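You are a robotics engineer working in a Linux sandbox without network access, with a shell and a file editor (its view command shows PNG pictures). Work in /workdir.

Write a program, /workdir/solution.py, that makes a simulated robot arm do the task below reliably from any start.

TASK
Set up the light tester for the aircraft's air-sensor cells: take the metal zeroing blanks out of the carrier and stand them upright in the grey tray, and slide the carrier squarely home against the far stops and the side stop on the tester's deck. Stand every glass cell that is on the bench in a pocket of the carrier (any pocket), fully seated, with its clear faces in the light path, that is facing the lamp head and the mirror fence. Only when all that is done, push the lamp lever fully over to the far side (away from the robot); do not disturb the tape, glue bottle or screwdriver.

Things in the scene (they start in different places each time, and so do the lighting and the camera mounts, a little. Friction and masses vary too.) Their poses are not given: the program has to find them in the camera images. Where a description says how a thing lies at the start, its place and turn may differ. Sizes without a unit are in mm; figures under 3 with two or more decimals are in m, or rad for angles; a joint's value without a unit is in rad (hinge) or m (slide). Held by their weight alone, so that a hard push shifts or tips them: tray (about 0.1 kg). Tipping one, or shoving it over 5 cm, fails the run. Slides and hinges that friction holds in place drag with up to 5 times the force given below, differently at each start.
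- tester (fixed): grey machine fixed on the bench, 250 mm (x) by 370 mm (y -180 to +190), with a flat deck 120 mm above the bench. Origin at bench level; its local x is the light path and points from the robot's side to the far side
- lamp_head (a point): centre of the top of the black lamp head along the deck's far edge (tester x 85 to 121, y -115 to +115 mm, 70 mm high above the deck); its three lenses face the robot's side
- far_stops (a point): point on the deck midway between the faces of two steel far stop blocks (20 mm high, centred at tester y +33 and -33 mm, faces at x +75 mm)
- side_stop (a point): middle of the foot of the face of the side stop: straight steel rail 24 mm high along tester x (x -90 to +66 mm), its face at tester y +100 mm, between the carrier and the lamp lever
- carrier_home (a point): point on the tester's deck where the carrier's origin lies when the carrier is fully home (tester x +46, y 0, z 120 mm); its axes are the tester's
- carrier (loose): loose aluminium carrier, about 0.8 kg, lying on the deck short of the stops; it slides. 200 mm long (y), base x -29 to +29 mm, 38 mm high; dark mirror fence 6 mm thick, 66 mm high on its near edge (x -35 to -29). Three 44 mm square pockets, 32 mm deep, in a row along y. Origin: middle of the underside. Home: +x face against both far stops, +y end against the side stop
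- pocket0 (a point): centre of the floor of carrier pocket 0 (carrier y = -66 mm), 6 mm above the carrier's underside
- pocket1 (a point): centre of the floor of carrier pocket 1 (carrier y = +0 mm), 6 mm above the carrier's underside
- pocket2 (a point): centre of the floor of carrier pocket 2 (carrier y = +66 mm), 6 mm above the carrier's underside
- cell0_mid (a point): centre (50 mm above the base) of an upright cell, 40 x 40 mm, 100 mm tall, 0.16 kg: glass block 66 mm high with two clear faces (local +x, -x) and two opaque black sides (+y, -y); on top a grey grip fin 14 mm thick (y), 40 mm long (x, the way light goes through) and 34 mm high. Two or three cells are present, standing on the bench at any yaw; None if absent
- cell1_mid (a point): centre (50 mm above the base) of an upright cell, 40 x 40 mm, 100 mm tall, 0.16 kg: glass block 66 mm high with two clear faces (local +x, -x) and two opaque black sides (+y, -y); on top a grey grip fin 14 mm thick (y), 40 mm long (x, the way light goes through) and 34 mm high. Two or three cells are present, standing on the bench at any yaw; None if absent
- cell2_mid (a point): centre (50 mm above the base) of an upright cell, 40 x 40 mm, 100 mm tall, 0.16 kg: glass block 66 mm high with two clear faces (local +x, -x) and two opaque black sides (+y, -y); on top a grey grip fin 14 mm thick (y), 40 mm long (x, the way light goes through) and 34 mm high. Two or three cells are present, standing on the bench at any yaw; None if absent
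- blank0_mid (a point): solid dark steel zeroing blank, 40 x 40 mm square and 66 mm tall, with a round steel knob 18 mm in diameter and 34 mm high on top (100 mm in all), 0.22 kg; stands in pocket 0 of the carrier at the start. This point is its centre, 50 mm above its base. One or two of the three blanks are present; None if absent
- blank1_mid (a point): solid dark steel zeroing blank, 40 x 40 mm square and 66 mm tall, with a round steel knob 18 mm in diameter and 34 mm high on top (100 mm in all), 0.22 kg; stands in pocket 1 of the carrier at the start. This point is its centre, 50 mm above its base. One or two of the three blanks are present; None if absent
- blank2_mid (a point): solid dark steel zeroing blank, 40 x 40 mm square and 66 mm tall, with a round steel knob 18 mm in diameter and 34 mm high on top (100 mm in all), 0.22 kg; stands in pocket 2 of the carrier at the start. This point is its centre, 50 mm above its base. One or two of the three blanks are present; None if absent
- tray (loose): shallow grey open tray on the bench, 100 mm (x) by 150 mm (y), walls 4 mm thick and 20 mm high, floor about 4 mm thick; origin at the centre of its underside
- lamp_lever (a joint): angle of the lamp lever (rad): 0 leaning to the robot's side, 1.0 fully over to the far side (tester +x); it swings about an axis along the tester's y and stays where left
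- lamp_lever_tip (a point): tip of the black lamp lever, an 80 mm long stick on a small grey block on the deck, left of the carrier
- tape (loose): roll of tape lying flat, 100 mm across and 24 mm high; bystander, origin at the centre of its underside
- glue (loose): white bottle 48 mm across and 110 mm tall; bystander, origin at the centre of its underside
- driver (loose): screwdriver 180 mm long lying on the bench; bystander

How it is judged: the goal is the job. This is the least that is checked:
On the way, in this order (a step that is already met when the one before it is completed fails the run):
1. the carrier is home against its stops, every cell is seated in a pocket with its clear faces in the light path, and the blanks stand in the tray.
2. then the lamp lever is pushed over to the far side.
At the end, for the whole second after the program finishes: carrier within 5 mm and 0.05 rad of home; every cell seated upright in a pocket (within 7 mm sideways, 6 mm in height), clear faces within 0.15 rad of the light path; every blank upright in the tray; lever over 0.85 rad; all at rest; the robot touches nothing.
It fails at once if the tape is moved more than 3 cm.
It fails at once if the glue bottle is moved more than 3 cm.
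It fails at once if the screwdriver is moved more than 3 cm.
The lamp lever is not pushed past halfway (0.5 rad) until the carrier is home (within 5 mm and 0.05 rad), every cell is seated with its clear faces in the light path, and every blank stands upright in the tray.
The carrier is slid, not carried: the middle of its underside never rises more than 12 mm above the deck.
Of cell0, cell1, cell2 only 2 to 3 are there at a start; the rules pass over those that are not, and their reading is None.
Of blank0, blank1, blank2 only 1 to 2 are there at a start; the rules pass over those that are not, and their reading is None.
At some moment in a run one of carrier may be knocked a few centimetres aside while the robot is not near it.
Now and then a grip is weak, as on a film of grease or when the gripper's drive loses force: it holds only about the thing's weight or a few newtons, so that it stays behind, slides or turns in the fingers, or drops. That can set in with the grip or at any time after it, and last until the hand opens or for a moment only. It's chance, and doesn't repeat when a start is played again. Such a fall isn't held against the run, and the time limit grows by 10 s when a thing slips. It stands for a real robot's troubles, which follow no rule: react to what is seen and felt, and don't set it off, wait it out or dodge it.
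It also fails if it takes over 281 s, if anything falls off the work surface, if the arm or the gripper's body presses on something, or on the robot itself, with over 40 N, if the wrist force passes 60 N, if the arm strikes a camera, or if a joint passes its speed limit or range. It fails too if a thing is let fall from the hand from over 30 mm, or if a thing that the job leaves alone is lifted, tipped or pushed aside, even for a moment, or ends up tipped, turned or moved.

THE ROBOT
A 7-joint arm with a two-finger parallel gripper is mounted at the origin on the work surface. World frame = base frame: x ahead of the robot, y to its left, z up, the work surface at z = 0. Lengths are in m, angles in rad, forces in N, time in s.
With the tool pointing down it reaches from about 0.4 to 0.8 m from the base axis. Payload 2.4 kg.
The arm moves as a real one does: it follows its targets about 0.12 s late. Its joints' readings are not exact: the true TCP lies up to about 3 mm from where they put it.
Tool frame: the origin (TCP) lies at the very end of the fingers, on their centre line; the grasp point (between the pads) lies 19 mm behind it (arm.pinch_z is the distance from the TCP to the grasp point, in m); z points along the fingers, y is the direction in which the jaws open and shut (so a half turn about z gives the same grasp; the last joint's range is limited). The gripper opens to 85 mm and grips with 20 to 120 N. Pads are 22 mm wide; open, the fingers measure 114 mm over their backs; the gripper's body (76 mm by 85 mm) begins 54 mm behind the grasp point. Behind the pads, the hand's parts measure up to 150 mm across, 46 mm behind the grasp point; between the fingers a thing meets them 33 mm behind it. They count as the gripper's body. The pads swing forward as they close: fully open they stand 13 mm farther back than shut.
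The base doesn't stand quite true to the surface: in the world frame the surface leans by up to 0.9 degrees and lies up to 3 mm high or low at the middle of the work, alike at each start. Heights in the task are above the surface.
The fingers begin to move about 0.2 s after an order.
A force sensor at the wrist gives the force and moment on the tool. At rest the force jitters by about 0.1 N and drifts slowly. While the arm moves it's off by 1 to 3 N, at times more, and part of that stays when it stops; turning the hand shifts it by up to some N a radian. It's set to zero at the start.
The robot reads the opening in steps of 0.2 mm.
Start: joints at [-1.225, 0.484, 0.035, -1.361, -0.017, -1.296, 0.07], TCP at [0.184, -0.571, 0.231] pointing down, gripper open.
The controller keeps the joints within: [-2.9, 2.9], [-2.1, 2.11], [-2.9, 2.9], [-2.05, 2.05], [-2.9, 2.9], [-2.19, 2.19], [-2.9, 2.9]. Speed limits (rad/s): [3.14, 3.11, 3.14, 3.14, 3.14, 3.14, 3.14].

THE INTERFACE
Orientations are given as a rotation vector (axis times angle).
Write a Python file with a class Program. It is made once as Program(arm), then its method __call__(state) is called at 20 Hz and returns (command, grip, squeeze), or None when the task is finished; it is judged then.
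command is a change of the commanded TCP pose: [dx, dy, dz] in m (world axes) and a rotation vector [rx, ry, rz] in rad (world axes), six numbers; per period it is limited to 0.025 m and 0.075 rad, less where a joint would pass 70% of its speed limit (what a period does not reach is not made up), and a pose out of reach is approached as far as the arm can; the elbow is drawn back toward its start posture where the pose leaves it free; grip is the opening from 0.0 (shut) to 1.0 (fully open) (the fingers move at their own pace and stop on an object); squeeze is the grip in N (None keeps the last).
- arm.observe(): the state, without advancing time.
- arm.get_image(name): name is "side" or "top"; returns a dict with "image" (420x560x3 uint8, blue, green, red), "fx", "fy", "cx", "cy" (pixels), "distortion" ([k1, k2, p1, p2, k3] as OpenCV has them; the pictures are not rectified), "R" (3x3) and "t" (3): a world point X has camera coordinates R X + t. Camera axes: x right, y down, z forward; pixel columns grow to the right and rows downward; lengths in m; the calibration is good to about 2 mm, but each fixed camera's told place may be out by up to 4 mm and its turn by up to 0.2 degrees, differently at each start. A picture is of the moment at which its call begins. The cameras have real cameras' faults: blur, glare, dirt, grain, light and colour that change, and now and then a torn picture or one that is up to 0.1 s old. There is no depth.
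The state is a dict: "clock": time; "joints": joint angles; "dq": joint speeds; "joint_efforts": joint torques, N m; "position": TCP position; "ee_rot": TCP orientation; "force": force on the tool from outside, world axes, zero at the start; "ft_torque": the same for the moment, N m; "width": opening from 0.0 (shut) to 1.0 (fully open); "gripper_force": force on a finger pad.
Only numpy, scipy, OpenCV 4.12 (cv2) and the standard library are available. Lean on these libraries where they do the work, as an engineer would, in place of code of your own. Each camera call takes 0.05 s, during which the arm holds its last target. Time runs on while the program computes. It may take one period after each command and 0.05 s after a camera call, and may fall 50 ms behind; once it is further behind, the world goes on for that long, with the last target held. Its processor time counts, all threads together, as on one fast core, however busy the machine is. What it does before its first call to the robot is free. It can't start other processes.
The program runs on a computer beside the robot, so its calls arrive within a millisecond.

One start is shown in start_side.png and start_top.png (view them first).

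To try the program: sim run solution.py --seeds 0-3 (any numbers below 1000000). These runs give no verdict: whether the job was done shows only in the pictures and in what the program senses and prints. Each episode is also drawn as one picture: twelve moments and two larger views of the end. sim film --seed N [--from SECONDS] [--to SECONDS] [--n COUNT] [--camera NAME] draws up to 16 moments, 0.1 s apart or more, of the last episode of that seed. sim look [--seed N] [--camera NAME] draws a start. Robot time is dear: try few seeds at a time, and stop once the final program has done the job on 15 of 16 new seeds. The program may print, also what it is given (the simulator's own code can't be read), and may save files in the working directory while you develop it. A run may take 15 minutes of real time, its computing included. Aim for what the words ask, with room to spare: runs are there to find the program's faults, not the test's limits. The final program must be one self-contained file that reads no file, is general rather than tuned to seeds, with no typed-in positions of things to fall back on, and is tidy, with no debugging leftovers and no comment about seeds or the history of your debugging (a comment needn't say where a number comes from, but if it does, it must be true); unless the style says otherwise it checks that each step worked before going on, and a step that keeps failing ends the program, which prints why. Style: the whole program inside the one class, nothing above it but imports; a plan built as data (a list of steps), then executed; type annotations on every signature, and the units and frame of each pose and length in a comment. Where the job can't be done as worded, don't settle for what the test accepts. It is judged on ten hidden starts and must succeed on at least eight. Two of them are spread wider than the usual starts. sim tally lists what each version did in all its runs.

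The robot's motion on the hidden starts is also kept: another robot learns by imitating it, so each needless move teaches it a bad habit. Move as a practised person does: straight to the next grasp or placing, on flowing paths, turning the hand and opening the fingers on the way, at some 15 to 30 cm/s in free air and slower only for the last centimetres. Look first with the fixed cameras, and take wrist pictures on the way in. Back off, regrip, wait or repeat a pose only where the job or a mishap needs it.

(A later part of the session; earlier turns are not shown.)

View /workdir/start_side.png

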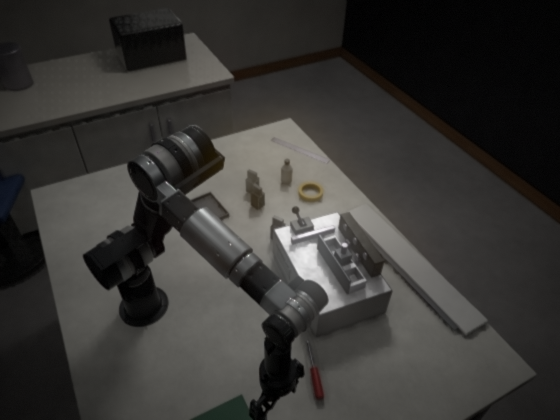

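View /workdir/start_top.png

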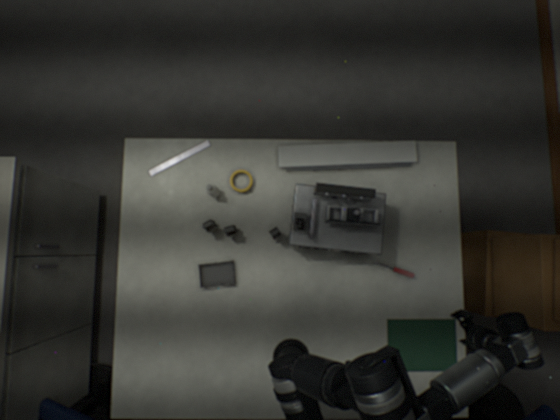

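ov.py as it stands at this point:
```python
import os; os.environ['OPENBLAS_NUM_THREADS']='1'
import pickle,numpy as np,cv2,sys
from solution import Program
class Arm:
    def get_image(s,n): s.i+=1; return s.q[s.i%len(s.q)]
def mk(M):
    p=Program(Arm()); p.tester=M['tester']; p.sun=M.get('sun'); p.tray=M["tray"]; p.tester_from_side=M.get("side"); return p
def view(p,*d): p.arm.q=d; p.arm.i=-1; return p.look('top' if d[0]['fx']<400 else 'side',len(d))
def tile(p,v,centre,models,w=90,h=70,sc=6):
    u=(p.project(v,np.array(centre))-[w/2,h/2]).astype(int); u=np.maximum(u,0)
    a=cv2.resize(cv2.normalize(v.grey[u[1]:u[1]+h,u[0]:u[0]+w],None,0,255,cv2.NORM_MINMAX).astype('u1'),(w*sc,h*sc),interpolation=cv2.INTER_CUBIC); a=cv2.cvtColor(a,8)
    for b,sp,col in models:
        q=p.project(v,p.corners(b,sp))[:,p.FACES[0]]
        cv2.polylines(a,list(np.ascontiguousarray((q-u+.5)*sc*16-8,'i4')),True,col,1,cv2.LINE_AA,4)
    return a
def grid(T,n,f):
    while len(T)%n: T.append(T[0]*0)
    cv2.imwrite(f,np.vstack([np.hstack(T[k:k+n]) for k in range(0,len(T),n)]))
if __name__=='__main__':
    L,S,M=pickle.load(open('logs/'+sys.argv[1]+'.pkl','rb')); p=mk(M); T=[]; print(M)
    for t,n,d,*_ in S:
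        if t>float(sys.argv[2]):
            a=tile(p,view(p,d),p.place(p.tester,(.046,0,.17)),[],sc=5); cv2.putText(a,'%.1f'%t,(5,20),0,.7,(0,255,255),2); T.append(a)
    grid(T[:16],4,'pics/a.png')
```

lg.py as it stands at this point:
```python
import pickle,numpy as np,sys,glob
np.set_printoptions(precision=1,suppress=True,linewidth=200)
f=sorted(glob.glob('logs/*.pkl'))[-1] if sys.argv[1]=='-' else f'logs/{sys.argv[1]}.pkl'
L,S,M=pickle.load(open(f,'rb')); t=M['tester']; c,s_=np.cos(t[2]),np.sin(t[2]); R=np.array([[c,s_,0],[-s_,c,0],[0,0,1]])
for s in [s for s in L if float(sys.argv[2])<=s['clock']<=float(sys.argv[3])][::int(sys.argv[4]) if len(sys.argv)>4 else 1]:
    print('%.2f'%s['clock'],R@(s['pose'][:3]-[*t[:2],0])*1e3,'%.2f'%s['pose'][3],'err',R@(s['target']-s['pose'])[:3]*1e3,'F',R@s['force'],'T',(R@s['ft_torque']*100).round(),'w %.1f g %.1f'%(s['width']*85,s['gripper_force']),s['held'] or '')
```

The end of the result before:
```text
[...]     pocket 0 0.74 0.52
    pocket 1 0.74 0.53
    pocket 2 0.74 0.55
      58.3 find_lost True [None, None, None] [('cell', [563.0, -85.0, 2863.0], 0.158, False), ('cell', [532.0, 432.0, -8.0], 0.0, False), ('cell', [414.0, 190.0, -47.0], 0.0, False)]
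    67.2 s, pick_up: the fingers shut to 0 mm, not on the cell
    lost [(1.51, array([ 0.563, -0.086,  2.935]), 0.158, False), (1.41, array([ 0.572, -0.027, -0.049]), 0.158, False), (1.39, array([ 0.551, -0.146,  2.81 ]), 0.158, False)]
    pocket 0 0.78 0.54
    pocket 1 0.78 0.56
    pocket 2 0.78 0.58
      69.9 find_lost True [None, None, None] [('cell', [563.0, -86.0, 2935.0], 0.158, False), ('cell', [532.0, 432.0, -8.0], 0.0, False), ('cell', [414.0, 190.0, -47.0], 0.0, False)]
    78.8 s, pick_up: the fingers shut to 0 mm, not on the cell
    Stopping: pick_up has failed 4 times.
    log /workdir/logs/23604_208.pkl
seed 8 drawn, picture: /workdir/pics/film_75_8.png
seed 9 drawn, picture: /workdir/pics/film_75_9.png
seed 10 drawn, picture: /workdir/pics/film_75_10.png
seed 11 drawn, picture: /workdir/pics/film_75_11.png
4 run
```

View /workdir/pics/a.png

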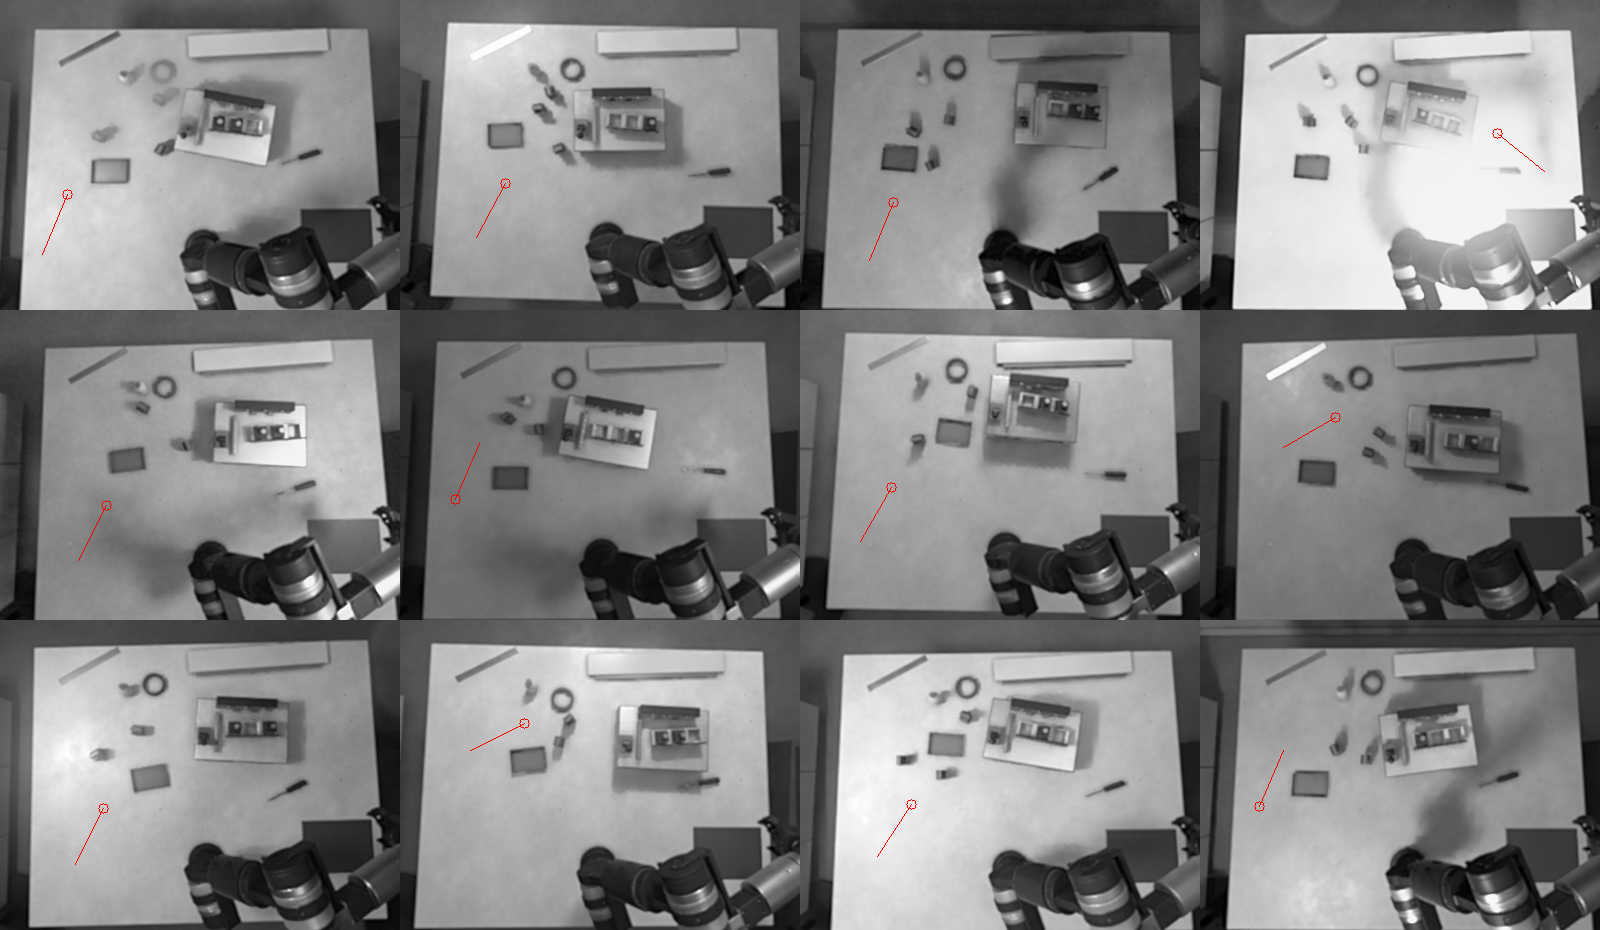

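```bash
cd /workdir && cat > t14.py <<'E'
from ov import *
T=[]
for f,k in (('23604_989',0),('23604_624',0),('23604_855',1),('23604_855',2),('23604_208',0),('23604_208',1)):
    L,S,M=pickle.load(open(f'logs/{f}.pkl','rb')); p=mk(M); n,st,kw=M['lostlog'][k]
    for v in view(p,*[s[2] for s in S[n:n+3]]),view(p,S[n+3][2]):
        T.append(tile(p,v,p.place(p.tester,(0,.12,.1)),[],160,120,3))
grid(T,4,'pics/a.png')
E
python3 t14.py
```

View /workdir/pics/a.png

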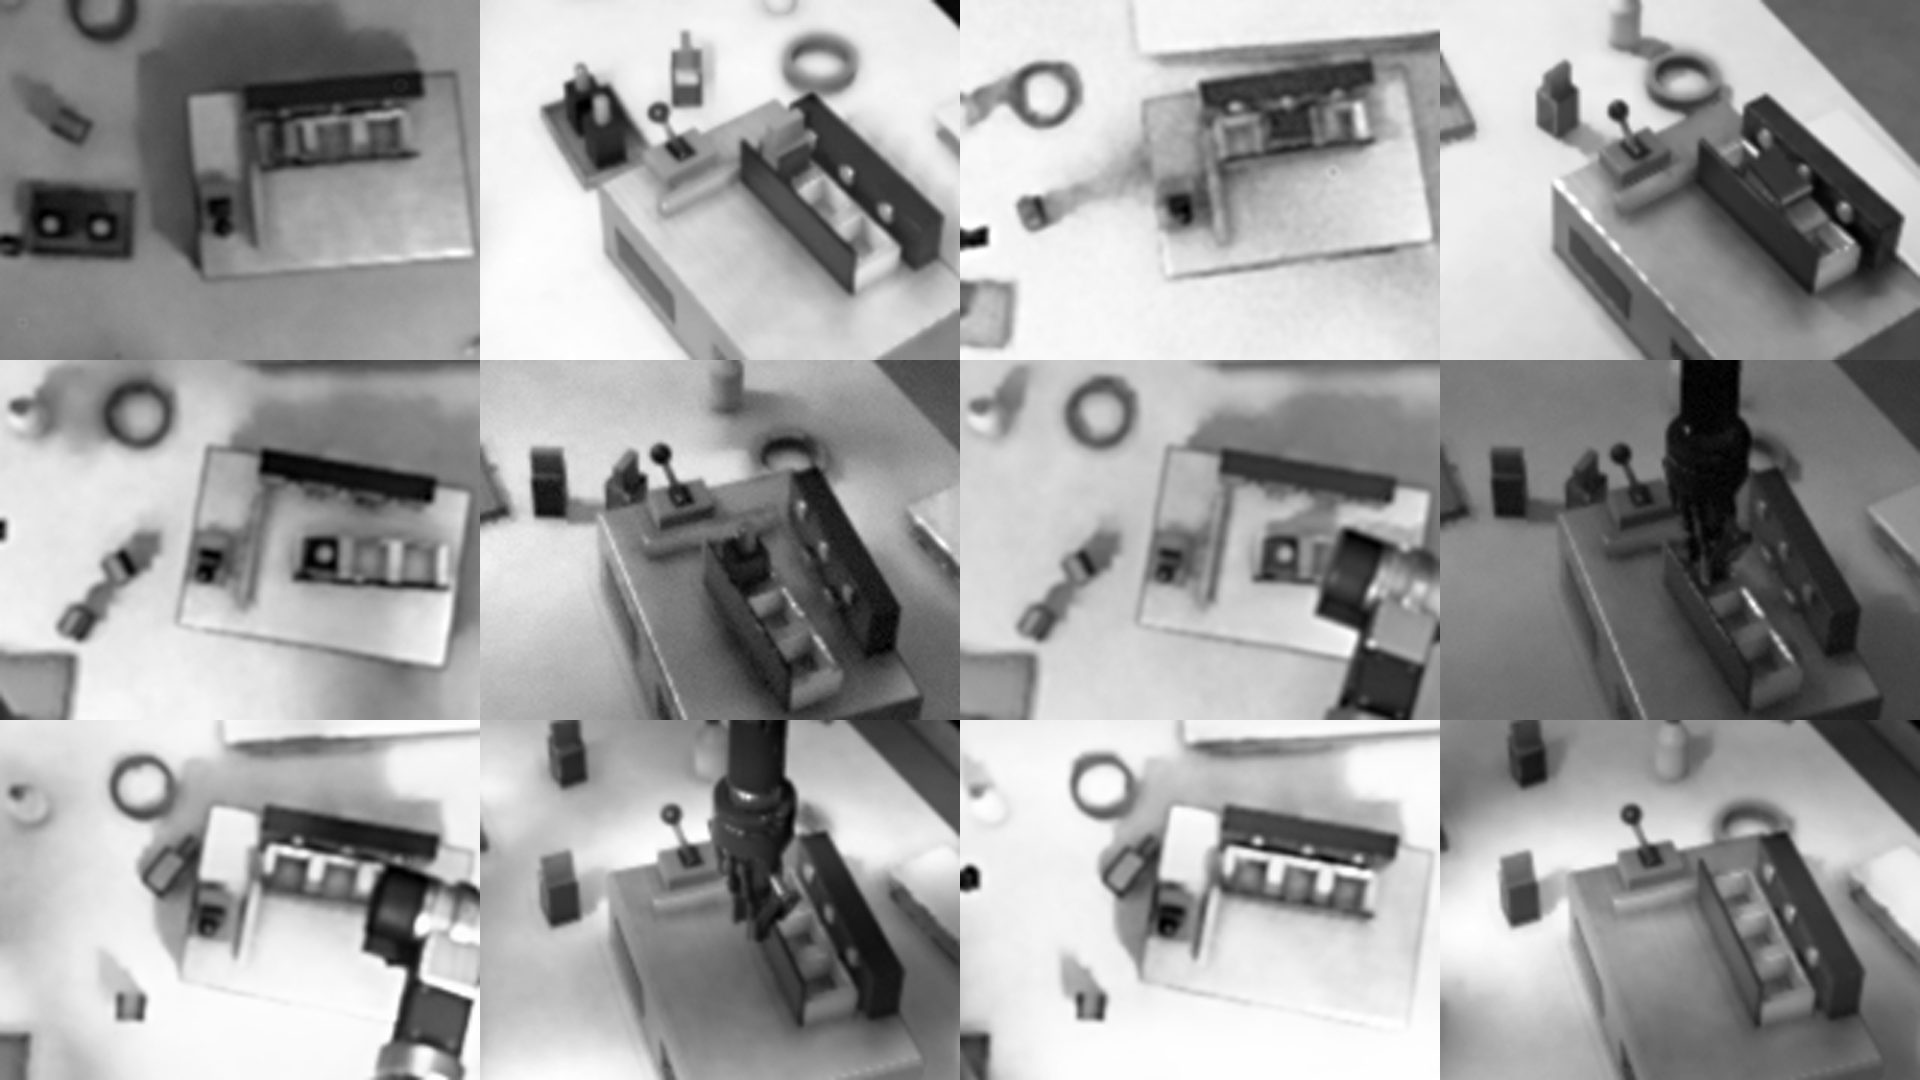

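```bash
cd /workdir && python3 lg.py 23604_855 4.9 6.6; python3 - <<'E'
import pickle,glob,numpy as np
for f in sorted(glob.glob('old/*.pkl')+glob.glob('logs/*.pkl')):
    L,S,M=pickle.load(open(f,'rb')); seg=[];cur=[]
    for s in L:
        if s['held']: cur.append(s)
        elif cur: seg.append(cur); cur=[]
    print(f,' '.join('[%s %.1f g0 %.0f min %.0f w %.1f-%.1f]'%(c[0]['held'][0],c[0]['clock'],c[0]['gripper_force'],min(s['gripper_force'] for s in c),c[0]['width']*85,c[-1]['width']*85) for c in seg))
E
```

View /workdir/pics/film_75_10.png

```text
4.92 [ -17.2 -155.3  260.6] -0.16 err [19.2 29.6 -0.6] F [ 1.  -1.3  0.2] T [5. 2. 8.] w 46.0 g 0.0 
4.97 [ -10.9 -145.2  260.6] -0.13 err [16.2 24.8 -1.5] F [ 1.2 -1.3 -0.3] T [7. 1. 8.] w 46.0 g 0.0 
5.03 [  -5.1 -136.1  260.5] -0.10 err [12.8 19.3 -4. ] F [ 0.6 -2.8  0.1] T [9. 1. 8.] w 46.0 g 0.0 
5.08 [  -0.2 -128.3  260.3] -0.08 err [ 9.4 14.  -7.9] F [ 1.7 -1.7 -0.1] T [9. 1. 8.] w 46.0 g 0.0 
5.12 [   3.6 -122.4  259.4] -0.06 err [  6.4   9.3 -13.2] F [ 1.2 -1.7 -0.1] T [ 9. -2.  8.] w 46.0 g 0.0 
5.17 [   6.3 -117.8  257.1] -0.05 err [  3.8   4.8 -19.7] F [ 0.7 -1.7  0.2] T [7. 2. 9.] w 46.0 g 0.0 
5.22 [   9.3 -114.4  253.7] -0.04 err [  0.8   1.5 -24.5] F [ 1.4 -1.9  1. ] T [8. 0. 8.] w 46.0 g 0.0 
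5.28 [  11.1 -112.8  248.3] -0.03 err [ -1.   -0.1 -25.3] F [ 2.  -1.9  0.8] T [ 8. -1.  8.] w 46.0 g 0.0 
5.33 [  11.3 -112.5  240.9] -0.03 err [ -1.2  -0.4 -23.9] F [ 2.2 -2.2  0.3] T [5. 2. 8.] w 46.0 g 0.0 
5.38 [  10.6 -112.6  232.8] -0.03 err [ -0.6  -0.3 -21.9] F [ 1.6 -1.9 -0.5] T [4. 4. 9.] w 46.0 g 0.0 
5.42 [  10.1 -112.7  225.5] -0.03 err [ -0.   -0.2 -20. ] F [ 1.3 -2.4 -1.2] T [3. 5. 8.] w 46.0 g 0.0 
5.47 [  10.  -112.9  219. ] -0.03 err [  0.1  -0.1 -16.9] F [ 1.4 -2.4 -0.3] T [3. 4. 8.] w 46.0 g 0.0 
5.53 [  10.1 -113.   213.1] -0.03 err [  0.    0.1 -12.1] F [ 1.3 -1.9 -0.3] T [4. 3. 8.] w 46.0 g 0.0 
5.58 [   9.9 -113.2  207.8] -0.03 err [ 0.2  0.2 -6.8] F [ 1.2 -1.9 -0.3] T [4. 3. 7.] w 46.0 g 0.0 
5.62 [   9.6 -113.4  204. ] -0.03 err [ 0.5  0.4 -3. ] F [ 1.  -1.9 -0.8] T [4. 4. 8.] w 46.0 g 0.0 
5.67 [   9.5 -113.6  201.9] -0.03 err [ 0.6  0.7 -0.9] F [ 0.9 -2.3 -0.5] T [3. 3. 7.] w 46.0 g 0.0 
5.72 [   9.6 -113.5  201.2] -0.03 err [ 0.5  0.6 -0.2] F [ 1.3 -2.3 -0.1] T [4. 2. 8.] w 46.0 g 0.0 
5.78 [   9.5 -113.3  200.9] -0.03 err [0.6 0.4 0.1] F [ 1.2 -2.2  0. ] T [4. 3. 7.] w 46.0 g 0.0 
5.83 [   9.2 -113.2  200.7] -0.03 err [0.9 0.3 0.3] F [ 1.  -2.4 -0.3] T [5. 4. 8.] w 40.2 g 0.0 
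5.88 [   9.2 -113.1  200.8] -0.03 err [0.9 0.2 0.2] F [ 1.1 -2.1 -0.2] T [4. 3. 8.] w 32.8 g 0.0 
5.92 [   9.4 -113.1  200.9] -0.03 err [0.7 0.2 0.1] F [ 1.  -3.8  1.1] T [-29.   3.   8.] w 25.3 g 0.8 
5.97 [   9.7 -113.5  201.2] -0.03 err [ 0.4  0.6 -0.2] F [ 1.1 -6.7  4.6] T [-83.   4.   8.] w 17.9 g 3.2 
6.03 [   9.8 -113.9  201.3] -0.03 err [ 0.3  0.9 -0.3] F [ 1.4 -3.7 -1.7] T [-36.  -1.   9.] w 17.1 g 22.6 
6.08 [   9.8 -113.9  201.2] -0.03 err [0.3 1.  0.9] F [ 1.1 -4.   1. ] T [-38.   4.   9.] w 17.1 g 22.8 blank
6.12 [   9.9 -113.8  201.2] -0.03 err [0.2 0.9 4.2] F [ 1.  -4.6  0.3] T [-50.   7.   8.] w 17.1 g 22.8 blank
6.17 [  10.  -113.8  201.4] -0.03 err [0.1 0.9 9.7] F [ 1.3 -5.  -2.2] T [-58.   2.   8.] w 17.1 g 22.6 blank
6.22 [   9.9 -113.7  202.2] -0.03 err [ 0.2  0.8 16.7] F [ 1.5 -5.2 -2.3] T [-64.  -7.   7.] w 17.1 g 22.1 blank
6.28 [   9.5 -113.5  204.3] -0.03 err [ 0.6  0.6 24.6] F [ 1.9 -5.4 -2.6] T [-64.  -7.   8.] w 16.9 g 20.8 blank
6.33 [   9.2 -113.3  208.7] -0.03 err [ 0.8  0.4 32.4] F [ 1.8 -4.4 -3.1] T [-48.  -3.   8.] w 16.9 g 19.5 blank
6.38 [   9.2 -112.9  215.8] -0.03 err [ 0.9 -0.  39.2] F [ 1.6 -3.5 -3. ] T [-21.   2.   8.] w 16.5 g 19.5 blank
6.42 [   9.4 -112.4  225.2] -0.03 err [ 0.7 -0.5 43.7] F [ 1.3 -3.1 -2.3] T [-4.  3.  8.] w 15.3 g 19.0 blank
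6.47 [   9.7 -112.1  236.8] -0.03 err [ 0.4 -0.8 46. ] F [ 1.4 -2.6 -0.7] T [5. 2. 8.] w 7.4 g 0.0 blank
6.53 [  10.  -112.   249.9] -0.03 err [ 0.  -0.9 32.9] F [ 1.1 -1.8 -0.6] T [5. 2. 9.] w 0.6 g 0.0 
6.58 [  10.5 -112.   263.7] -0.03 err [-0.4 -0.9 19.1] F [ 0.5 -2.1 -0.1] T [4. 4. 8.] w 0.0 g 0.0 
logs/22851_146.pkl [b 6.0 g0 24 min 23 w 16.9-16.9] [b 13.7 g0 24 min 24 w 16.9-16.9] [c 27.7 g0 27 min 26 w 13.5-11.9] [c 37.9 g0 24 min 24 w 13.5-12.1]
logs/22851_157.pkl [b 6.6 g0 23 min 22 w 17.1-17.1] [c 20.2 g0 28 min 28 w 13.3-12.1] [c 29.5 g0 26 min 25 w 13.5-11.9]
logs/22851_596.pkl [b 6.1 g0 24 min 23 w 16.9-16.9] [b 13.3 g0 23 min 23 w 16.9-16.9] [c 27.0 g0 26 min 25 w 13.5-12.1] [c 37.5 g0 28 min 28 w 13.3-12.1] [c 48.0 g0 28 min 28 w 13.3-12.1]
logs/22851_713.pkl [b 5.9 g0 24 min 24 w 16.9-16.9] [b 15.8 g0 24 min 24 w 16.9-16.9] [c 31.4 g0 28 min 28 w 13.3-12.1] [c 43.0 g0 25 min 25 w 13.5-11.9] [c 55.0 g0 28 min 28 w 13.3-12.1]
logs/22893_857.pkl [b 6.7 g0 24 min 23 w 16.9-16.9] [b 13.8 g0 24 min 24 w 16.9-16.9] [c 27.1 g0 24 min 23 w 13.5-12.1] [c 36.8 g0 27 min 27 w 13.3-11.9]
logs/22901_640.pkl [b 6.6 g0 23 min 23 w 16.9-16.9] [c 21.2 g0 28 min 28 w 13.3-12.1] [c 30.4 g0 27 min 26 w 13.5-11.9]
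logs/22910_965.pkl [b 6.1 g0 23 min 22 w 16.9-16.9] [b 14.2 g0 23 min 23 w 17.1-17.1] [c 28.0 g0 28 min 27 w 13.3-11.9] [c 37.2 g0 25 min 24 w 13.5-11.9]
logs/22917_644.pkl [b 6.6 g0 23 min 23 w 16.9-16.9] [c 21.9 g0 28 min 28 w 13.3-12.1] [c 32.1 g0 28 min 28 w 13.3-11.9] [c 43.6 g0 26 min 25 w 13.5-11.9]
logs/23463_593.pkl [b 6.8 g0 23 min 21 w 16.9-16.9] [c 20.3 g0 28 min 0 w 13.3-12.3] [c 29.8 g0 28 min 27 w 13.3-13.3] [c 37.5 g0 26 min 25 w 13.5-13.5]
logs/23463_768.pkl [b 6.2 g0 24 min 0 w 16.9-12.3] [b 16.4 g0 22 min 22 w 17.1-17.1] [b 24.1 g0 23 min 21 w 16.9-16.9] [c 38.3 g0 28 min 27 w 13.3-13.3] [c 46.7 g0 28 min 27 w 13.3-13.3]
logs/23463_83.pkl [b 6.4 g0 24 min 23 w 16.9-16.9] [b 13.6 g0 23 min 23 w 16.9-16.9] [c 27.7 g0 25 min 0 w 13.5-12.3] [c 40.2 g0 22 min 22 w 39.6-39.6] [c 60.5 g0 27 min 27 w 13.3-13.3] [c 70.6 g0 26 min 25 w 13.5-13.5] [c 78.8 g0 26 min 26 w 13.5-13.5]
logs/23604_208.pkl [b 6.7 g0 23 min 23 w 16.9-16.9] [c 22.3 g0 28 min 0 w 13.3-12.3]
logs/23604_624.pkl [b 7.0 g0 23 min 23 w 16.9-16.9] [c 21.8 g0 25 min 0 w 13.5-12.3] [c 45.5 g0 25 min 25 w 13.5-13.5]
logs/23604_855.pkl [b 6.1 g0 23 min 0 w 17.1-7.4] [b 16.2 g0 23 min 0 w 17.1-12.3]
logs/23604_989.pkl [b 6.4 g0 20 min 20 w 17.1-17.1] [b 13.4 g0 24 min 24 w 16.9-16.9] [c 26.9 g0 22 min 0 w 13.5-12.3]
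old/22648_141.pkl [b 6.3 g0 23 min 22 w 16.9-16.9] [c 21.1 g0 26 min 12 w 13.5-13.3]
old/22648_162.pkl [b 6.1 g0 23 min 23 w 16.9-16.9] [c 22.4 g0 28 min 14 w 13.3-13.3] [c 32.3 g0 28 min 28 w 13.3-13.3]
old/22648_330.pkl [b 6.5 g0 23 min 0 w 16.9-10.0]
old/22648_4.pkl [b 6.2 g0 21 min 21 w 17.1-17.1] [c 22.8 g0 28 min 28 w 13.3-13.3] [c 34.7 g0 25 min 25 w 13.5-13.5] [c 43.6 g0 26 min 25 w 13.5-13.5]
```

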